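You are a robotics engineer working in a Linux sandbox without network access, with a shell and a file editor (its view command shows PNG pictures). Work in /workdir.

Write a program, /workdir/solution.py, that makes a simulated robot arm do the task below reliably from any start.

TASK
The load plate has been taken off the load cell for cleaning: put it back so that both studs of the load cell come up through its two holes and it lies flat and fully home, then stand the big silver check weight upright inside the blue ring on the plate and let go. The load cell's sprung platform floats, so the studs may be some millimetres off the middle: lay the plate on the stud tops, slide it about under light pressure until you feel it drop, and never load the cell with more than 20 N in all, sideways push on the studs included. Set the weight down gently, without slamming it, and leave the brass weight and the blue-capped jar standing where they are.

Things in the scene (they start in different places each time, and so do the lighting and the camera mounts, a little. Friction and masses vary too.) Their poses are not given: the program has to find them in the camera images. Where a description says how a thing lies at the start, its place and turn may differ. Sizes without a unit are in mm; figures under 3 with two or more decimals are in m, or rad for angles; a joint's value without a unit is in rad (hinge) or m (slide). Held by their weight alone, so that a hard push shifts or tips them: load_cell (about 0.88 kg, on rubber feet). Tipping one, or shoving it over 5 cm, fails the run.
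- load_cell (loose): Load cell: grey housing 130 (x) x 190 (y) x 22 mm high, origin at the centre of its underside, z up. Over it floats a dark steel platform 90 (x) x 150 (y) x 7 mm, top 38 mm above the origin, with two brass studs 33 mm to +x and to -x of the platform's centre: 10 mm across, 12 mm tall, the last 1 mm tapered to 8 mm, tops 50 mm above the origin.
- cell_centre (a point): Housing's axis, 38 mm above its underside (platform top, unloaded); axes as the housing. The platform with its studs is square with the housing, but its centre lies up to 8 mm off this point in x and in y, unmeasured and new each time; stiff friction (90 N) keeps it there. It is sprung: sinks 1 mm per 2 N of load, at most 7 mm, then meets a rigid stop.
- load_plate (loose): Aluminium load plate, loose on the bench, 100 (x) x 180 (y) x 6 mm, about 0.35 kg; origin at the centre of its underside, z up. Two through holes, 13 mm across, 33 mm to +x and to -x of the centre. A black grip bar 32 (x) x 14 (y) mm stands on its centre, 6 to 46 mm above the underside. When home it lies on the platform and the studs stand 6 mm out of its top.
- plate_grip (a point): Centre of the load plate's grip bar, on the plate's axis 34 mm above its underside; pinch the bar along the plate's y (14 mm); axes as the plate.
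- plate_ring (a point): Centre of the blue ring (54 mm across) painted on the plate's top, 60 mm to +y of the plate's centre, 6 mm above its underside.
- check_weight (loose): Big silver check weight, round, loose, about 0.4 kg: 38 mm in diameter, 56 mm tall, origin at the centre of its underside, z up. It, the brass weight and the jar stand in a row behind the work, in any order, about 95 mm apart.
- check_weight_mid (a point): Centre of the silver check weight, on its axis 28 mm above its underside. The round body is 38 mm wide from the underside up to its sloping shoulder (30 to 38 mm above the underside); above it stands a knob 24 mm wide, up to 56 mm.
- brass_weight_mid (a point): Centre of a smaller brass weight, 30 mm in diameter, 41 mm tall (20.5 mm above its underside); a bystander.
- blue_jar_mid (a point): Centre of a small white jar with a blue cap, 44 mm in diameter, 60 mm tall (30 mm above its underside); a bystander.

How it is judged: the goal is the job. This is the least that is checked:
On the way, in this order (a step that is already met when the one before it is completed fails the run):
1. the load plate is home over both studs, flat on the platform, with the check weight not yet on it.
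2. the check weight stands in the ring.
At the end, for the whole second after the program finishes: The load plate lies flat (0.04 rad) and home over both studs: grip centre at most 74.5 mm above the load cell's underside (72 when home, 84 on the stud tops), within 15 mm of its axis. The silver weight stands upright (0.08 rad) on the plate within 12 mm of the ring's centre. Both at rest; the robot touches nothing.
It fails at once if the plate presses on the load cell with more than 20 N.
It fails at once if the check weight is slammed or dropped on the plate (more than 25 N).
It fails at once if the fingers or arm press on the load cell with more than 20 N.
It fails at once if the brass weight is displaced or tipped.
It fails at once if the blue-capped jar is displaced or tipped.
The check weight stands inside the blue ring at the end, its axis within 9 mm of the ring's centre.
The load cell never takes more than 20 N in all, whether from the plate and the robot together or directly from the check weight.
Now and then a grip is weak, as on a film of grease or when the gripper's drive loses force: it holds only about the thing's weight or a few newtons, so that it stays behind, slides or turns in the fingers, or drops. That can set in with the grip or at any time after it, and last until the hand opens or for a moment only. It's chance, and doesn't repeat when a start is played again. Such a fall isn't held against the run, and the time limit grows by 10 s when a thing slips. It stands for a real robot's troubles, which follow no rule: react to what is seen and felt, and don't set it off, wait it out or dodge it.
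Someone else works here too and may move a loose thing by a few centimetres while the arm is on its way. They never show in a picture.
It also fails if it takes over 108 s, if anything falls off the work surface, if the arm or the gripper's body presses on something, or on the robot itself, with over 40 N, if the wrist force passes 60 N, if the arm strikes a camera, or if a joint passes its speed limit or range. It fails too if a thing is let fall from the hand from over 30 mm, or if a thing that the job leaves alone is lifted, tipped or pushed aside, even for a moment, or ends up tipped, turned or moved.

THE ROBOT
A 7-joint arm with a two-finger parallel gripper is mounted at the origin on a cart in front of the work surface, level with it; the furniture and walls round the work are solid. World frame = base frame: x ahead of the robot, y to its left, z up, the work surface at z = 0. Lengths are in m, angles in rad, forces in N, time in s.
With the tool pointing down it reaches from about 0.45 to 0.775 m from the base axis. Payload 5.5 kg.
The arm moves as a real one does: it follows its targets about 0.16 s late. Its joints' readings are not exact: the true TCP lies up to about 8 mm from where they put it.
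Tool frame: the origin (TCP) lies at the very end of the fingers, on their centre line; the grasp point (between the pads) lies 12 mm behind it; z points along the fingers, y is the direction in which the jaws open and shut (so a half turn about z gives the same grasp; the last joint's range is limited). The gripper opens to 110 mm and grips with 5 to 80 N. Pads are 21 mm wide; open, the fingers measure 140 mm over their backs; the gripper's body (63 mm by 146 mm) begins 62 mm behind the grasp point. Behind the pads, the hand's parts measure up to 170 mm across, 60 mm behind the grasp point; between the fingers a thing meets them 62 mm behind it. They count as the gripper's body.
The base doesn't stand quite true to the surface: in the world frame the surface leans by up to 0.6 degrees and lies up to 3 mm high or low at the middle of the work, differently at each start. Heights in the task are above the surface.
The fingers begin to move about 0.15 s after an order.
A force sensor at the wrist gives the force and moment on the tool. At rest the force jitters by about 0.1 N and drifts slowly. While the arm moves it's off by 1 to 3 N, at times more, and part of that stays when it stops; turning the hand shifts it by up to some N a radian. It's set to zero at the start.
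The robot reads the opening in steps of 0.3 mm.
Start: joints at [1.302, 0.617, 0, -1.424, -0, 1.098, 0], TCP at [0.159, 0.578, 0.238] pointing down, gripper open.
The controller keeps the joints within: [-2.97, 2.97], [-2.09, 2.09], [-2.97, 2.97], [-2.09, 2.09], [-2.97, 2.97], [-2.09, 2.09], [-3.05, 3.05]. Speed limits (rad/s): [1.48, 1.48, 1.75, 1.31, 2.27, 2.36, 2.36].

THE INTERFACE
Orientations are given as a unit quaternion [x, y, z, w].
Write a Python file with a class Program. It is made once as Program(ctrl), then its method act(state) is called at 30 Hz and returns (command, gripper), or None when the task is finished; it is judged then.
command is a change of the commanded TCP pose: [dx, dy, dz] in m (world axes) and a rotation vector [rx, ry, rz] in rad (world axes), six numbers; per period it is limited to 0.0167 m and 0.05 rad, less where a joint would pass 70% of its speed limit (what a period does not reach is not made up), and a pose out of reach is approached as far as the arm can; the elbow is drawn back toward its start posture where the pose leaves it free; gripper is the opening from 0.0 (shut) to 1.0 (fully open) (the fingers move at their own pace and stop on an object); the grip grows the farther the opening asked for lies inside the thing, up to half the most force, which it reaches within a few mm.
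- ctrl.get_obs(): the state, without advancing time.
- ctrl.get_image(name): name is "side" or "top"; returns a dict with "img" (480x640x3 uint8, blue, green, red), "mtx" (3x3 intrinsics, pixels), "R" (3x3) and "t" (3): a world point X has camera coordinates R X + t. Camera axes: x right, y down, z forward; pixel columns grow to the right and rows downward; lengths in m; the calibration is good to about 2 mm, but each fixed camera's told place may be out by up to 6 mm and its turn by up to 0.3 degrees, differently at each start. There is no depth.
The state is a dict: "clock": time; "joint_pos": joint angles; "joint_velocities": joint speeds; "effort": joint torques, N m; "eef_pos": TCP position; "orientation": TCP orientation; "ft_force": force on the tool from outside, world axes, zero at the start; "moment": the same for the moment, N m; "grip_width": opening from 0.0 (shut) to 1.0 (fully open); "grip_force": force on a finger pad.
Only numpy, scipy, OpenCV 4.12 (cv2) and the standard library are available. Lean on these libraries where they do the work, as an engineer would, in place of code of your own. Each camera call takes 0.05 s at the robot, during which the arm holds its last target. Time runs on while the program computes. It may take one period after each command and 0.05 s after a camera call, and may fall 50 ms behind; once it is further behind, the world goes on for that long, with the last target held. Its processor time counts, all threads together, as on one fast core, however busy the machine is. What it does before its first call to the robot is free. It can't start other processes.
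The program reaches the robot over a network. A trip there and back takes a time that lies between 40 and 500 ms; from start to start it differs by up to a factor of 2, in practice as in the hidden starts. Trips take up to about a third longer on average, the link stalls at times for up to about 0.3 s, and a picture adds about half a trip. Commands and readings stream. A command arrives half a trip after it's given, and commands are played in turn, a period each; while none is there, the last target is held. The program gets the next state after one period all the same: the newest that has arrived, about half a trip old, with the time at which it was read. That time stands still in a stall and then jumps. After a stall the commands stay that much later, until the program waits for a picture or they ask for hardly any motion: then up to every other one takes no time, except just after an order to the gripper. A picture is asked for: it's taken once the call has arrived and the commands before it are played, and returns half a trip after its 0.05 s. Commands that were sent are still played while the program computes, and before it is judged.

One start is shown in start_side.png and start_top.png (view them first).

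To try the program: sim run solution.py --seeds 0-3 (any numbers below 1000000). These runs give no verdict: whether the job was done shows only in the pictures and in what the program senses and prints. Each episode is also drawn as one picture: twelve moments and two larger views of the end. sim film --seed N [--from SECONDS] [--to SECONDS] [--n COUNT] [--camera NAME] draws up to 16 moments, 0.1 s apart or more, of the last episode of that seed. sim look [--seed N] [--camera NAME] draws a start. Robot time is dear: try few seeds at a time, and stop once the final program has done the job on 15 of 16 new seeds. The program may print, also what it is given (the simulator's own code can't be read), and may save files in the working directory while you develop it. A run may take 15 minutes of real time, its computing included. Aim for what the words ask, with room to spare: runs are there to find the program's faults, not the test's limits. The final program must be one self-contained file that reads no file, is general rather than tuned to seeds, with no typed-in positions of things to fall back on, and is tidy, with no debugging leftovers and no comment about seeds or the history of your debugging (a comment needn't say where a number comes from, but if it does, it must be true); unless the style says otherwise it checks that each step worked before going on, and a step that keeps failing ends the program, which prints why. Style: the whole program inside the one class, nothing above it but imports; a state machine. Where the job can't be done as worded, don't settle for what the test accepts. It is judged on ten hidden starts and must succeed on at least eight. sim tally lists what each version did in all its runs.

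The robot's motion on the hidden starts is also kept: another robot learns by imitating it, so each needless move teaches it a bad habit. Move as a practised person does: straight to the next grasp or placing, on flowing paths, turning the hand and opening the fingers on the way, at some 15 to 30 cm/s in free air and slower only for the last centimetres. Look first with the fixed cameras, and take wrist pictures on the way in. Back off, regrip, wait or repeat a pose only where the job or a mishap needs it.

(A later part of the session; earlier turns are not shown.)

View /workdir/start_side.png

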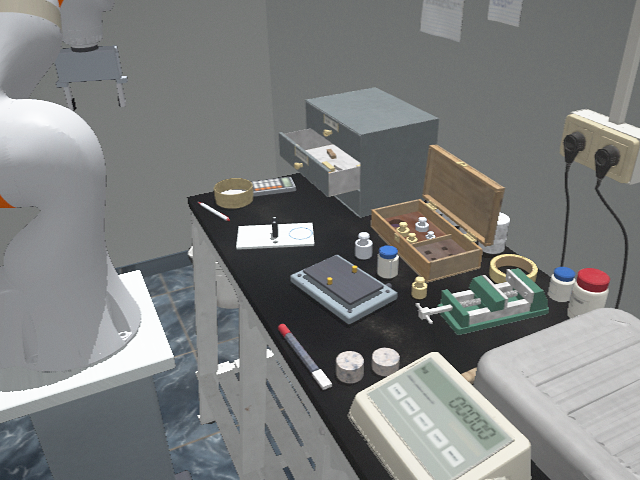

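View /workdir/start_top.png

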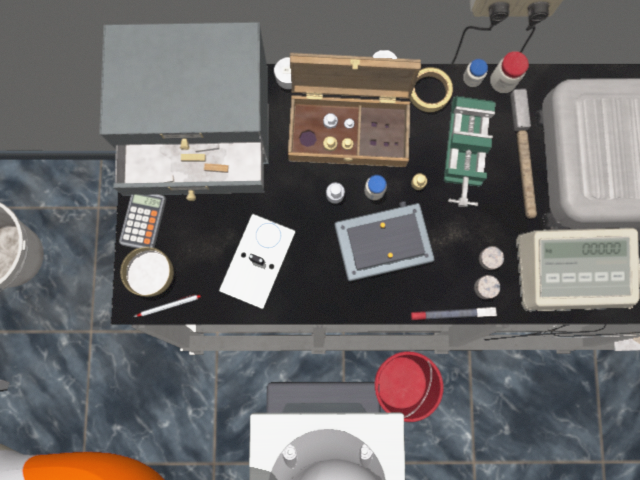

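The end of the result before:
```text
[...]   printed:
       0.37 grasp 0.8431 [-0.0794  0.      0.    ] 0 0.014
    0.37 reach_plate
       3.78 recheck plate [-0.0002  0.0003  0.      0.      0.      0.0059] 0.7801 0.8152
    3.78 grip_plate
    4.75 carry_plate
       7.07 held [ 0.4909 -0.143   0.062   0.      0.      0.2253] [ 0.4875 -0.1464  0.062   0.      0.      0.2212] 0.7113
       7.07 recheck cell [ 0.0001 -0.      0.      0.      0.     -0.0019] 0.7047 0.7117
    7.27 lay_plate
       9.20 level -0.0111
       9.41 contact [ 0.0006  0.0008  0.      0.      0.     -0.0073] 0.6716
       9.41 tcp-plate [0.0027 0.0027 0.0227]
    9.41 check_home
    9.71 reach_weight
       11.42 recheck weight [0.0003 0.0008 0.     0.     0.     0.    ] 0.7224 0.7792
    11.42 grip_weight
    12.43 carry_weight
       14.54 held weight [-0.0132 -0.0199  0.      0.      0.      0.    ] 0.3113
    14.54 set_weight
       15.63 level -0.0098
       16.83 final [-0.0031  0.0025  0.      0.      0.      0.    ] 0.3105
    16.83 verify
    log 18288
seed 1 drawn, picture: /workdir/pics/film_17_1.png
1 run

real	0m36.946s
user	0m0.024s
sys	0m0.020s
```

View /workdir/pics/film_17_1.png

```bash
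cd /workdir; cat > show.py <<'E'
import pickle,sys,cv2,numpy as np
L=pickle.load(open(f'logs/{sys.argv[1]}.pkl','rb'))
ims=[]
sel=[int(a) for a in sys.argv[2:]] or range(2,len(L['img']))
for i in sel:
    n,r,st=L['img'][i]
    im=r['img'][150:370,220:440] if n=='side' else r['img'][150:370,240:460]
    im=cv2.resize(im,None,fx=2.2,fy=2.2,interpolation=cv2.INTER_CUBIC);cv2.putText(im,'%d %.1f'%(i,st['clock']),(5,20),0,.6,(0,255,0),2);ims.append(im)
while len(ims)%4: ims.append(0*ims[0])
cv2.imwrite('z.png',np.vstack([np.hstack(ims[i:i+4]) for i in range(0,len(ims),4)]))
E
cat > tr.py <<'E'
import pickle,sys,numpy as np
np.set_printoptions(precision=1,suppress=True,linewidth=200,floatmode='fixed',sign=' ')
L=pickle.load(open(f'logs/{sys.argv[1]}.pkl','rb'))
a,b,k=float(sys.argv[2]),float(sys.argv[3]),int(sys.argv[4])
for n,s,p,q,o,t in L['tr'][::k]:
    if a<=s['clock']<=b: print('%.2f'%s['clock'],n[:9],s['eef_pos']*1e3,(p-s['eef_pos'])*1e3,'F',s['ft_force'],'M',s['moment']*100,'w %.1f %.0f g %.1f'%(s['grip_width']*110,o*1e3,s['grip_force']))
E
python3 show.py 18288; python3 tr.py 18288 3 17 3
```

View /workdir/z.png

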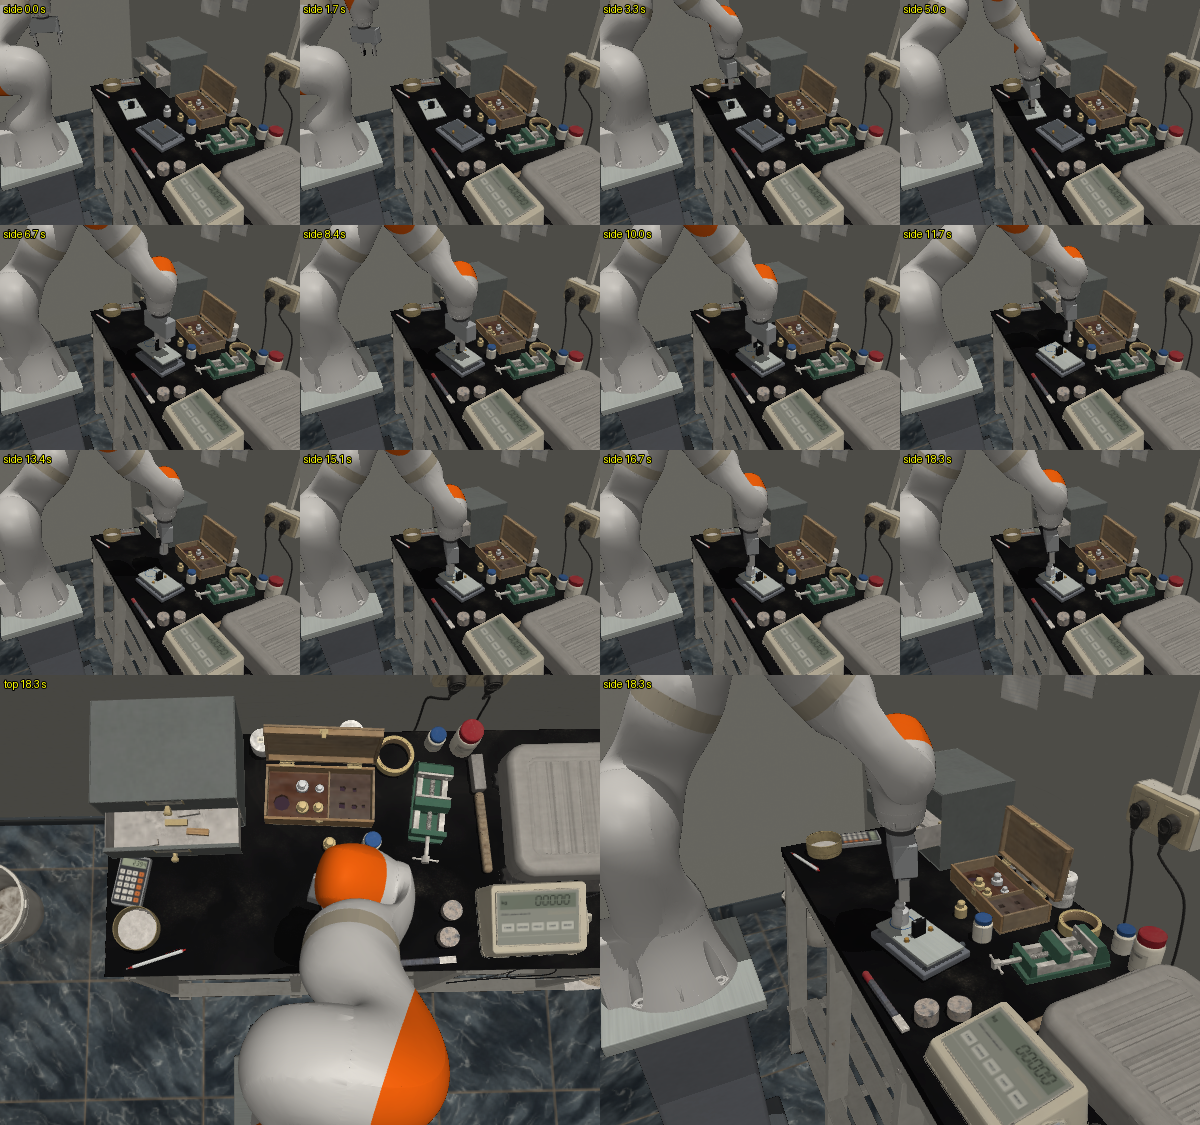

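```text
3.06 reach_pla [ 438.9  163.3  140.9] [ 22.8 -34.6 -21.1] F [-0.6 -0.9 -0.6] M [-2.1 -2.1 -0.3] w 50.1 50 g 0.0
3.16 reach_pla [ 447.4  150.3  137.7] [ 16.4 -25.0 -32.7] F [ 0.2 -0.9  0.5] M [-3.2 -1.3 -0.3] w 50.1 50 g 0.0
3.26 reach_pla [ 454.4  140.0  132.5] [  9.8 -15.1 -42.3] F [ 0.2 -0.0  0.7] M [-3.0 -2.5 -0.1] w 50.1 50 g 0.0
3.36 reach_pla [ 459.5  132.4  123.0] [  4.6  -7.5 -44.8] F [-1.0 -0.6  0.7] M [-3.1 -2.3 -0.4] w 50.1 50 g 0.0
3.46 reach_pla [ 462.6  127.8  110.0] [  1.6  -2.9 -37.8] F [-0.3 -0.6  0.8] M [-3.2 -2.2 -0.4] w 50.1 50 g 0.0
3.82 grip_plat [ 464.1  124.9   74.3] [ 0.1  0.0 -4.3] F [-0.4  0.3 -0.9] M [ 1.0  0.5 -0.4] w 50.1 50 g 0.0
3.92 grip_plat [ 464.1  124.9   72.7] [  0.0   0.0 -11.8] F [-0.9  0.3 -0.1] M [ 0.8  1.4 -0.2] w 50.1 50 g 0.0
4.02 grip_plat [ 464.2  124.9   71.7] [ -0.0  -0.0 -23.7] F [-0.8  0.3  0.8] M [ 2.1  0.5  0.0] w 50.1 50 g 0.0
4.12 grip_plat [ 464.3  124.9   67.5] [ -0.1  -0.0 -32.7] F [-0.3  0.1  1.6] M [ 1.0  0.1  0.1] w 50.1 50 g 0.0
4.22 grip_plat [ 464.3  124.9   58.7] [ -0.2  -0.0 -33.7] F [-0.5 -0.2  0.8] M [ 0.4  0.4  0.3] w 50.1 50 g 0.0
4.32 grip_plat [ 464.4  124.9   47.0] [ -0.2   0.0 -25.0] F [-0.1 -0.1 -0.1] M [ 1.4  1.1  0.4] w 50.1 50 g 0.0
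4.42 grip_plat [ 464.3  124.9   35.3] [ -0.1   0.0 -13.3] F [-0.4 -0.1 -0.5] M [ 2.0  0.5  0.2] w 50.1 0 g 0.0
4.52 grip_plat [ 464.2  124.9   27.2] [ 0.0  0.0 -5.2] F [-0.4  0.2 -1.0] M [ 1.3  1.2 -0.1] w 50.1 0 g 0.0
4.62 grip_plat [ 464.1  124.9   23.7] [ 0.1  0.0 -1.7] F [-0.6  0.1 -0.3] M [ 0.9  0.6 -0.0] w 49.5 0 g 0.0
4.71 grip_plat [ 464.1  124.9   22.6] [ 0.0  0.0 -0.6] F [-0.6 -0.1 -0.1] M [ 1.3  0.8  0.7] w 24.2 0 g 0.0
4.82 carry_pla [ 464.2  124.9   22.4] [ 0.0 -0.0  4.1] F [-5.3 -0.6 19.4] M [-16.5  86.7  -0.0] w 13.8 0 g 40.0
4.92 carry_pla [ 464.2  124.9   22.4] [-0.0 -0.0 15.5] F [-6.1 -0.9 21.7] M [-19.9 102.9  -0.2] w 13.8 0 g 40.0
5.02 carry_pla [ 464.1  124.9   23.1] [  0.1   0.0  30.0] F [-0.8 -0.0 -5.2] M [ 1.2  0.8  0.1] w 13.8 0 g 40.0
5.12 carry_pla [ 463.9  124.9   28.5] [ 0.3 -0.8 40.6] F [-0.7  0.2 -5.5] M [ 2.5  1.1 -0.5] w 13.8 0 g 40.0
5.22 carry_pla [ 464.0  124.9   39.1] [ 1.0 -8.5 43.6] F [-0.6  0.6 -5.3] M [ 1.5 -0.8  0.3] w 13.8 0 g 40.0
5.31 carry_pla [ 464.1  124.9   51.8] [  2.3 -23.1  39.1] F [-1.1  0.7 -4.3] M [ 5.7  0.3 -0.5] w 13.8 0 g 40.0
5.42 carry_pla [ 464.5  122.4   67.7] [  4.0 -40.9  24.3] F [-0.9  1.6 -4.0] M [ 14.9   1.3   0.4] w 13.8 0 g 40.0
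5.52 carry_pla [ 465.4  114.5   80.2] [  5.6 -57.7  11.8] F [-1.0  2.3 -2.0] M [17.8  2.2 -0.1] w 13.8 0 g 40.0
5.62 carry_pla [ 466.9  100.3   87.7] [  6.8 -71.2   4.3] F [-1.1  2.4 -2.8] M [14.5  1.4 -0.8] w 13.8 0 g 40.0
5.71 carry_pla [ 468.8   82.6   90.4] [  7.8 -82.8   1.6] F [-1.2  1.3 -4.6] M [ 12.2   0.5   0.5] w 13.8 0 g 40.0
5.81 carry_pla [ 471.2   59.0   91.4] [  8.4 -89.0   0.6] F [-1.2  0.9 -4.2] M [ 9.1  0.4 -0.1] w 13.8 0 g 40.0
5.92 carry_pla [ 474.2   30.0   91.8] [  8.3 -88.8   0.2] F [-1.4  1.3 -4.5] M [ 5.8  1.1  0.1] w 13.8 0 g 40.0
6.02 carry_pla [ 477.2    1.3   91.9] [  7.9 -86.7   0.1] F [-0.8  1.0 -4.0] M [ 2.9  0.2 -0.8] w 13.8 0 g 40.0
6.12 carry_pla [480.1 -27.9  91.9] [  7.3 -80.6   0.1] F [-0.4  0.6 -3.9] M [-0.2  0.2  0.1] w 13.8 0 g 40.0
6.22 carry_pla [482.9 -56.2  91.9] [  6.3 -70.4   0.1] F [-0.7  0.4 -2.8] M [-2.9 -0.6  0.5] w 13.8 0 g 40.0
6.32 carry_pla [485.5 -82.4  91.9] [  5.0 -56.2  -0.1] F [-0.9 -0.7 -4.5] M [-5.6 -1.5  0.3] w 13.8 0 g 40.0
6.42 carry_pla [ 487.6 -105.1   91.9] [  3.3 -37.9  -4.4] F [-0.3 -0.7 -3.5] M [-9.7 -1.7  0.4] w 13.8 0 g 40.0
6.52 carry_pla [ 489.2 -123.1   91.9] [  1.7 -19.9  -7.9] F [-0.6 -1.9 -3.6] M [-12.4  -1.4   0.0] w 13.8 0 g 40.0
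6.62 carry_pla [ 490.2 -134.9   90.6] [ 0.7 -8.0 -6.6] F [-0.5 -1.6 -3.5] M [-14.6  -1.2  -0.3] w 13.8 0 g 40.0
6.71 carry_pla [ 490.6 -140.0   87.6] [ 0.3 -2.9 -3.6] F [-1.1 -1.6 -3.7] M [-6.2 -0.6 -0.3] w 13.8 0 g 40.0
6.81 carry_pla [ 490.6 -142.0   85.2] [ 0.2 -1.0 -1.2] F [-0.5 -0.0 -4.6] M [-0.2 -0.1 -0.4] w 13.8 0 g 40.0
7.33 lay_plate [ 490.8 -142.9   83.9] [ 1.9  1.8 -2.0] F [-0.4  0.2 -3.9] M [ 3.2 -0.4 -0.6] w 13.8 0 g 40.0
7.43 lay_plate [ 490.8 -142.9   83.9] [ 3.4  3.4 -3.9] F [-0.5  0.1 -3.6] M [ 1.2  1.0 -0.5] w 13.8 0 g 40.0
7.53 lay_plate [ 491.4 -142.2   83.1] [ 2.7  2.7 -4.4] F [-1.0 -0.4 -3.6] M [-1.1  2.4 -0.3] w 13.8 0 g 40.0
7.63 lay_plate [ 492.8 -140.8   81.4] [ 1.4  1.3 -4.6] F [-0.4  0.2 -4.1] M [ 4.9 -2.2  0.4] w 13.8 0 g 40.0
7.73 lay_plate [ 493.6 -139.9   80.0] [ 0.5  0.4 -4.3] F [-0.4  0.1 -3.5] M [ 4.2 -1.4 -0.3] w 13.8 0 g 40.0
7.83 lay_plate [ 493.9 -139.6   78.4] [ 0.2  0.1 -4.3] F [-0.7  0.2 -3.6] M [ 2.8 -1.4 -0.6] w 13.8 0 g 40.0
7.93 lay_plate [ 494.0 -139.5   76.9] [ 0.2  0.0 -4.4] F [-0.5 -0.2 -3.7] M [ 2.5 -0.4  0.6] w 13.8 0 g 40.0
8.03 lay_plate [ 494.1 -139.5   75.5] [ 0.1 -0.0 -4.4] F [-0.6  0.1 -3.6] M [ 2.9 -0.3  0.2] w 13.8 0 g 40.0
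8.13 lay_plate [ 494.1 -139.5   73.9] [ 0.1 -0.0 -4.5] F [-0.4  0.1 -3.8] M [ 2.7  1.4 -0.1] w 13.8 0 g 40.0
8.23 lay_plate [ 494.1 -139.5   72.4] [ 0.1 -0.0 -4.5] F [-0.6  0.3 -4.0] M [ 3.0 -0.2  0.2] w 13.8 0 g 40.0
8.32 lay_plate [ 494.1 -139.5   71.0] [ 0.1 -0.0 -4.4] F [-0.7  0.1 -3.7] M [ 2.3 -0.4  0.3] w 13.8 0 g 40.0
8.43 lay_plate [ 494.1 -139.5   69.3] [ 0.1 -0.0 -4.5] F [-0.6  0.2 -3.9] M [ 3.0 -0.7 -0.1] w 13.8 0 g 40.0
8.53 lay_plate [ 494.1 -139.4   67.9] [ 0.1 -0.0 -4.4] F [-0.7  0.1 -3.8] M [ 2.3 -0.6 -0.7] w 13.8 0 g 40.0
8.63 lay_plate [ 494.1 -139.5   66.3] [ 0.1 -0.0 -4.4] F [-0.7  0.2 -3.6] M [ 2.5 -0.4 -0.5] w 13.8 0 g 40.0
8.73 lay_plate [ 494.1 -139.4   64.7] [ 0.1 -0.0 -4.5] F [-0.4 -0.0 -3.9] M [ 3.0 -0.7  0.1] w 13.8 0 g 40.0
8.83 lay_plate [ 494.1 -139.4   63.3] [ 0.1 -0.0 -4.4] F [-0.6 -0.0 -3.7] M [ 2.8  0.4 -0.5] w 13.8 0 g 40.0
8.93 lay_plate [ 494.1 -139.5   61.7] [ 0.1 -0.0 -4.6] F [-0.8  0.1 -4.1] M [ 2.8 -0.3  0.5] w 13.8 0 g 40.0
9.03 lay_plate [ 494.1 -139.5   60.2] [ 0.1 -0.0 -3.5] F [-0.8 -0.5 -1.8] M [ 13.5   3.3   2.1] w 13.8 0 g 40.0
9.13 lay_plate [ 494.1 -139.5   58.7] [ 0.1  0.0 -2.2] F [-1.4 -0.6  0.7] M [ 25.5   7.9   5.2] w 13.8 0 g 40.0
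9.44 check_hom [ 494.2 -139.5   56.7] [ 0.0  0.0 -0.3] F [-2.1 -0.4  4.3] M [ 39.3  18.6   5.8] w 13.8 64 g 40.0
9.54 check_hom [ 494.2 -139.5   56.5] [ 0.0  0.0 -0.1] F [-2.0 -0.6  4.4] M [ 35.6  20.7   5.5] w 13.8 64 g 40.0
9.64 check_hom [ 494.2 -139.5   56.5] [ 0.0  0.1 -0.1] F [-1.9 -1.0  4.6] M [ 28.0  19.4   5.5] w 13.8 64 g 40.0
9.74 reach_wei [ 494.2 -139.5   56.4] [-0.0 -0.0  2.0] F [-0.5  0.1  0.4] M [ 2.4  1.0 -0.1] w 30.6 64 g 0.0
9.84 reach_wei [ 494.2 -139.5   56.4] [-0.0 -0.0 11.0] F [-0.5  0.1  0.2] M [ 2.3  0.1 -0.3] w 58.6 64 g 0.0
9.94 reach_wei [ 494.1 -139.5   56.9] [ 0.1 -0.0 23.3] F [-0.6  0.1 -0.9] M [ 1.5  0.2 -0.8] w 63.4 64 g 0.0
10.03 reach_wei [ 494.1 -139.4   60.4] [  1.6   1.8  32.8] F [-0.3 -0.1 -1.4] M [ 1.5  0.3  0.3] w 63.9 64 g 0.0
10.14 reach_wei [ 494.1 -139.5   69.6] [  8.1  10.0  32.8] F [ 0.1 -0.4 -0.4] M [ 1.4  0.9  0.0] w 63.9 64 g 0.0
10.24 reach_wei [ 494.6 -139.0   81.2] [ 18.3  23.0  23.5] F [-1.0 -0.9  0.6] M [-3.3  4.5 -0.5] w 63.9 64 g 0.0
10.34 reach_wei [ 497.6 -135.6   92.5] [ 29.0  36.7  11.9] F [-0.9 -1.9  1.0] M [-6.2  5.1  0.3] w 63.9 64 g 0.0
10.44 reach_wei [ 504.5 -127.2  100.0] [ 37.5  47.6   4.1] F [-1.6 -1.3  2.0] M [-5.3  6.0  0.6] w 63.9 64 g 0.0
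10.53 reach_wei [ 514.0 -115.5  102.9] [ 44.0  55.8   0.9] F [-1.4 -1.3  0.1] M [-3.5  4.5  0.3] w 63.9 64 g 0.0
10.63 reach_wei [527.1 -99.2 103.9] [46.2 58.7 -0.3] F [-0.8 -0.8 -0.6] M [-1.1  3.3  0.5] w 63.9 64 g 0.0
10.74 reach_wei [543.2 -79.2 103.9] [43.4 55.4 -0.6] F [-0.9  0.1 -0.3] M [ 1.5  0.9  0.9] w 63.9 64 g 0.0
10.83 reach_wei [557.4 -61.5 103.8] [39.4 50.5 -2.1] F [-1.8  1.5  0.5] M [ 3.5 -0.4  0.3] w 63.9 64 g 0.0
10.94 reach_wei [573.3 -41.5 103.5] [29.4 37.8 -9.5] F [-0.0  1.6  1.1] M [ 5.7 -1.7 -0.6] w 63.9 64 g 0.0
11.04 reach_wei [586.0 -25.4 103.0] [ 17.6  22.9 -18.4] F [-0.8  0.4  1.6] M [ 7.5 -4.7  0.4] w 63.9 64 g 0.0
11.14 reach_wei [595.6 -13.1  99.6] [  8.1  10.6 -21.1] F [ 0.3  1.6  0.6] M [ 9.2 -6.2  0.2] w 63.9 64 g 0.0
11.46 grip_weig [603.3  -2.8  80.0] [ 0.3  0.3 -4.1] F [-0.6  0.2 -0.5] M [ 2.5  0.3  0.6] w 63.9 64 g 0.0
11.55 grip_weig [603.5  -2.6  78.7] [  0.1   0.1 -12.1] F [-0.6  0.1  0.1] M [ 1.9  0.4  0.2] w 63.9 64 g 0.0
11.66 grip_weig [603.6  -2.5  77.7] [ -0.0   0.0 -25.1] F [-0.8 -0.1  1.0] M [ 2.5  0.6  0.8] w 63.9 64 g 0.0
11.76 grip_weig [603.8  -2.5  73.4] [ -0.2   0.0 -36.4] F [-0.4  0.1  1.5] M [ 2.1 -0.1 -0.1] w 63.9 64 g 0.0
11.86 grip_weig [603.9  -2.5  64.1] [ -0.2   0.0 -40.8] F [-1.1  0.3  1.5] M [ 1.5  0.6 -0.2] w 63.9 64 g 0.0
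11.96 grip_weig [603.8  -2.5  51.1] [ -0.2   0.0 -36.5] F [-0.2 -0.0  0.9] M [ 2.2  0.8 -0.6] w 63.9 64 g 0.0
12.06 grip_weig [603.8  -2.5  36.9] [ -0.1   0.0 -23.9] F [-0.4  0.4 -0.3] M [ 1.7  1.0  0.2] w 63.9 0 g 0.0
12.16 grip_weig [603.7  -2.5  24.7] [ -0.1   0.0 -11.7] F [-0.4  0.4 -1.3] M [ 1.4 -0.8  0.3] w 63.9 0 g 0.0
12.26 grip_weig [603.5  -2.5  17.2] [ 0.1  0.0 -4.2] F [-0.8  0.6 -1.0] M [ 2.0  1.1  1.3] w 63.9 0 g 0.0
12.36 grip_weig [603.5  -2.5  14.3] [ 0.1  0.0 -1.3] F [-0.6  0.2 -0.3] M [ 1.8  0.3 -0.0] w 57.2 0 g 0.0
12.46 carry_wei [603.6  -2.5  13.6] [ 0.0 -0.0  1.5] F [-4.6  0.2 13.6] M [ 2.2 80.8 -0.9] w 36.2 0 g 40.0
12.56 carry_wei [603.7  -2.5  13.5] [-0.0 -0.0 11.3] F [-6.6  0.4 18.9] M [   2.0  122.3    0.1] w 36.2 0 g 40.0
12.66 carry_wei [603.6  -2.5  13.7] [ 0.0 -0.0 26.4] F [-0.7  0.2 -3.7] M [ 1.2 -1.6  0.9] w 36.2 0 g 40.0
12.76 carry_wei [603.4  -2.5  17.1] [ 0.3 -0.0 41.4] F [-1.3  0.0 -5.0] M [ 2.2  0.8  1.0] w 36.2 0 g 40.0
12.85 carry_wei [603.4  -2.5  25.5] [-0.8 -0.7 51.5] F [-0.6  0.4 -5.5] M [ 1.2 -0.5 -0.4] w 36.2 0 g 40.0
12.95 carry_wei [603.5  -2.5  39.4] [-8.5 -5.5 53.8] F [-0.3  0.4 -4.2] M [ 1.2 -1.1  0.7] w 36.2 0 g 40.0
13.05 carry_wei [603.5  -2.6  56.4] [-21.9 -13.8  48.0] F [-0.5  0.9 -3.9] M [ 4.4 -5.7  0.5] w 36.2 0 g 40.0
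13.16 carry_wei [600.9  -4.2  75.4] [-36.5 -23.1  32.6] F [ 0.3  1.5 -3.1] M [  8.8 -13.3   0.4] w 36.2 0 g 40.0
13.26 carry_wei [593.4  -9.0  90.7] [-48.4 -30.5  17.3] F [ 1.3  1.7 -3.0] M [  8.8 -12.0  -0.4] w 36.2 0 g 40.0
13.36 carry_wei [580.9 -17.2 101.2] [-55.7 -34.8   6.8] F [ 0.7  1.1 -2.2] M [ 7.0 -8.6  0.6] w 36.2 0 g 40.0
13.46 carry_wei [564.5 -27.7 105.7] [-57.6 -35.9   2.3] F [-0.2 -0.1 -2.9] M [ 4.9 -5.1  1.1] w 36.2 0 g 40.0
13.56 carry_wei [545.9 -39.5 107.2] [-54.1 -33.6  -2.1] F [-0.7 -0.1 -2.9] M [ 1.9 -1.6  0.3] w 36.2 0 g 40.0
13.66 carry_wei [526.8 -51.6 107.7] [-45.2 -27.9 -12.0] F [-0.2 -0.2 -3.6] M [ 0.0  3.7 -0.2] w 36.2 0 g 40.0
13.76 carry_wei [509.2 -62.7 107.2] [-30.8 -18.9 -23.7] F [-1.0 -0.5 -2.5] M [-4.2  6.0  0.1] w 36.2 0 g 40.0
13.86 carry_wei [494.6 -71.8 103.0] [-16.3  -9.7 -30.2] F [-1.8 -0.6 -3.4] M [-5.8 10.9  0.7] w 36.2 0 g 40.0
13.95 carry_wei [485.5 -77.4  95.3] [ -7.1  -4.1 -27.9] F [-2.8 -0.5 -3.3] M [-6.6 14.3  0.4] w 36.2 0 g 40.0
14.06 carry_wei [480.5 -80.4  83.9] [ -2.1  -1.2 -16.6] F [-1.5 -0.4 -4.1] M [-2.0  6.0  0.1] w 36.2 0 g 40.0
14.16 carry_wei [479.0 -81.2  74.8] [-0.7 -0.4 -7.5] F [-0.7  0.3 -4.6] M [ 0.1  0.9 -0.0] w 36.2 0 g 40.0
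14.25 carry_wei [478.4 -81.4  70.0] [-0.0 -0.2 -2.7] F [-0.9 -0.1 -4.3] M [ 1.6  0.7  0.1] w 36.2 0 g 40.0
14.57 set_weigh [478.2 -81.6  67.3] [ 0.1 -0.0 -2.0] F [-0.9  0.3 -3.9] M [ 1.0 -0.4  0.1] w 36.2 0 g 40.0
14.68 set_weigh [478.2 -81.6  67.2] [ 0.1  0.0 -4.0] F [-0.8  0.2 -4.0] M [ 1.4 -1.0  0.3] w 36.2 0 g 40.0
14.78 set_weigh [478.3 -81.5  66.6] [ 0.1 -0.0 -3.8] F [-0.6  0.3 -3.6] M [ 2.5 -0.5  0.5] w 36.2 0 g 40.0
14.88 set_weigh [478.2 -81.6  64.9] [ 0.1 -0.0 -4.1] F [-0.7  0.2 -4.1] M [ 2.0 -0.4 -0.2] w 36.2 0 g 40.0
14.97 set_weigh [478.2 -81.6  63.8] [ 0.1 -0.0 -3.8] F [-0.9  0.2 -3.7] M [ 1.9 -0.4  0.0] w 36.2 0 g 40.0
15.07 set_weigh [478.2 -81.6  62.5] [ 0.1 -0.0 -3.8] F [-0.7  0.2 -3.6] M [ 2.0 -0.4  1.0] w 36.2 0 g 40.0
15.18 set_weigh [478.2 -81.6  60.9] [ 0.1 -0.0 -4.0] F [-0.8  0.1 -4.0] M [ 1.6 -0.3  0.2] w 36.2 0 g 40.0
15.28 set_weigh [478.2 -81.6  59.8] [ 0.1 -0.0 -4.0] F [-0.9  0.4 -3.9] M [ 1.5  0.3  0.6] w 36.2 0 g 40.0
15.38 set_weigh [478.2 -81.6  58.4] [ 0.1 -0.0 -4.0] F [-0.4 -0.1 -3.9] M [ 2.1 -0.5  0.1] w 36.2 0 g 40.0
15.47 set_weigh [478.2 -81.6  57.0] [ 0.1 -0.0 -3.0] F [-0.9  0.2 -2.1] M [ 6.8  4.5 -0.0] w 36.2 0 g 40.0
15.53 set_weigh [478.2 -81.5  56.2] [ 0.1 -0.0 -2.4] F [-1.3  0.8 -0.8] M [ 10.3  11.7   0.2] w 36.2 0 g 40.0
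15.68 set_weigh [478.2 -81.5  54.6] [ 0.1 -0.1 -1.0] F [-1.9  1.1  1.8] M [18.4 21.8 -0.3] w 36.2 56 g 40.0
15.78 set_weigh [478.2 -81.5  54.1] [ 0.1 -0.1 -0.6] F [-2.1  1.4  2.6] M [20.7 27.7 -1.1] w 36.2 56 g 40.0
15.88 set_weigh [478.3 -81.5  53.8] [ 0.1 -0.1 -0.3] F [-2.4  1.3  3.3] M [23.4 30.8 -0.2] w 36.2 56 g 40.0
15.97 set_weigh [478.3 -81.5  53.7] [ 0.0 -0.0  0.4] F [-0.8  0.2 -0.0] M [ 1.6 -0.4  0.8] w 45.1 56 g 0.0
16.07 set_weigh [478.3 -81.6  53.6] [ 0.0 -0.0  7.6] F [-0.9  0.2 -0.0] M [ 1.4  0.1  0.2] w 54.8 56 g 0.0
16.18 set_weigh [478.3 -81.6  53.6] [ 0.0 -0.0 20.4] F [-1.0  0.2 -0.3] M [ 1.2  0.7  0.9] w 56.0 56 g 0.0
16.27 set_weigh [478.2 -81.6  55.5] [ 0.1 -0.0 33.8] F [-0.7  0.6 -1.4] M [ 1.5 -0.1 -0.2] w 56.0 56 g 0.0
16.38 set_weigh [478.2 -81.6  62.3] [ 0.1 -0.0 41.8] F [-0.7  0.1 -1.0] M [ 1.7  0.6  1.2] w 56.0 56 g 0.0
16.48 set_weigh [478.3 -81.5  73.7] [-0.0 -0.0 41.1] F [-1.2  0.3 -1.4] M [ 1.1 -0.4  1.3] w 56.0 56 g 0.0
16.57 set_weigh [478.5 -81.6  87.6] [-0.1  0.0 31.0] F [-0.7  0.6 -0.3] M [ 1.9  0.3  0.8] w 56.0 56 g 0.0
16.90 verify [478.5 -81.6 116.7] [-0.1  0.0  1.8] F [-0.5  0.2  0.3] M [ 1.5  0.3 -0.2] w 56.0 56 g 0.0
```

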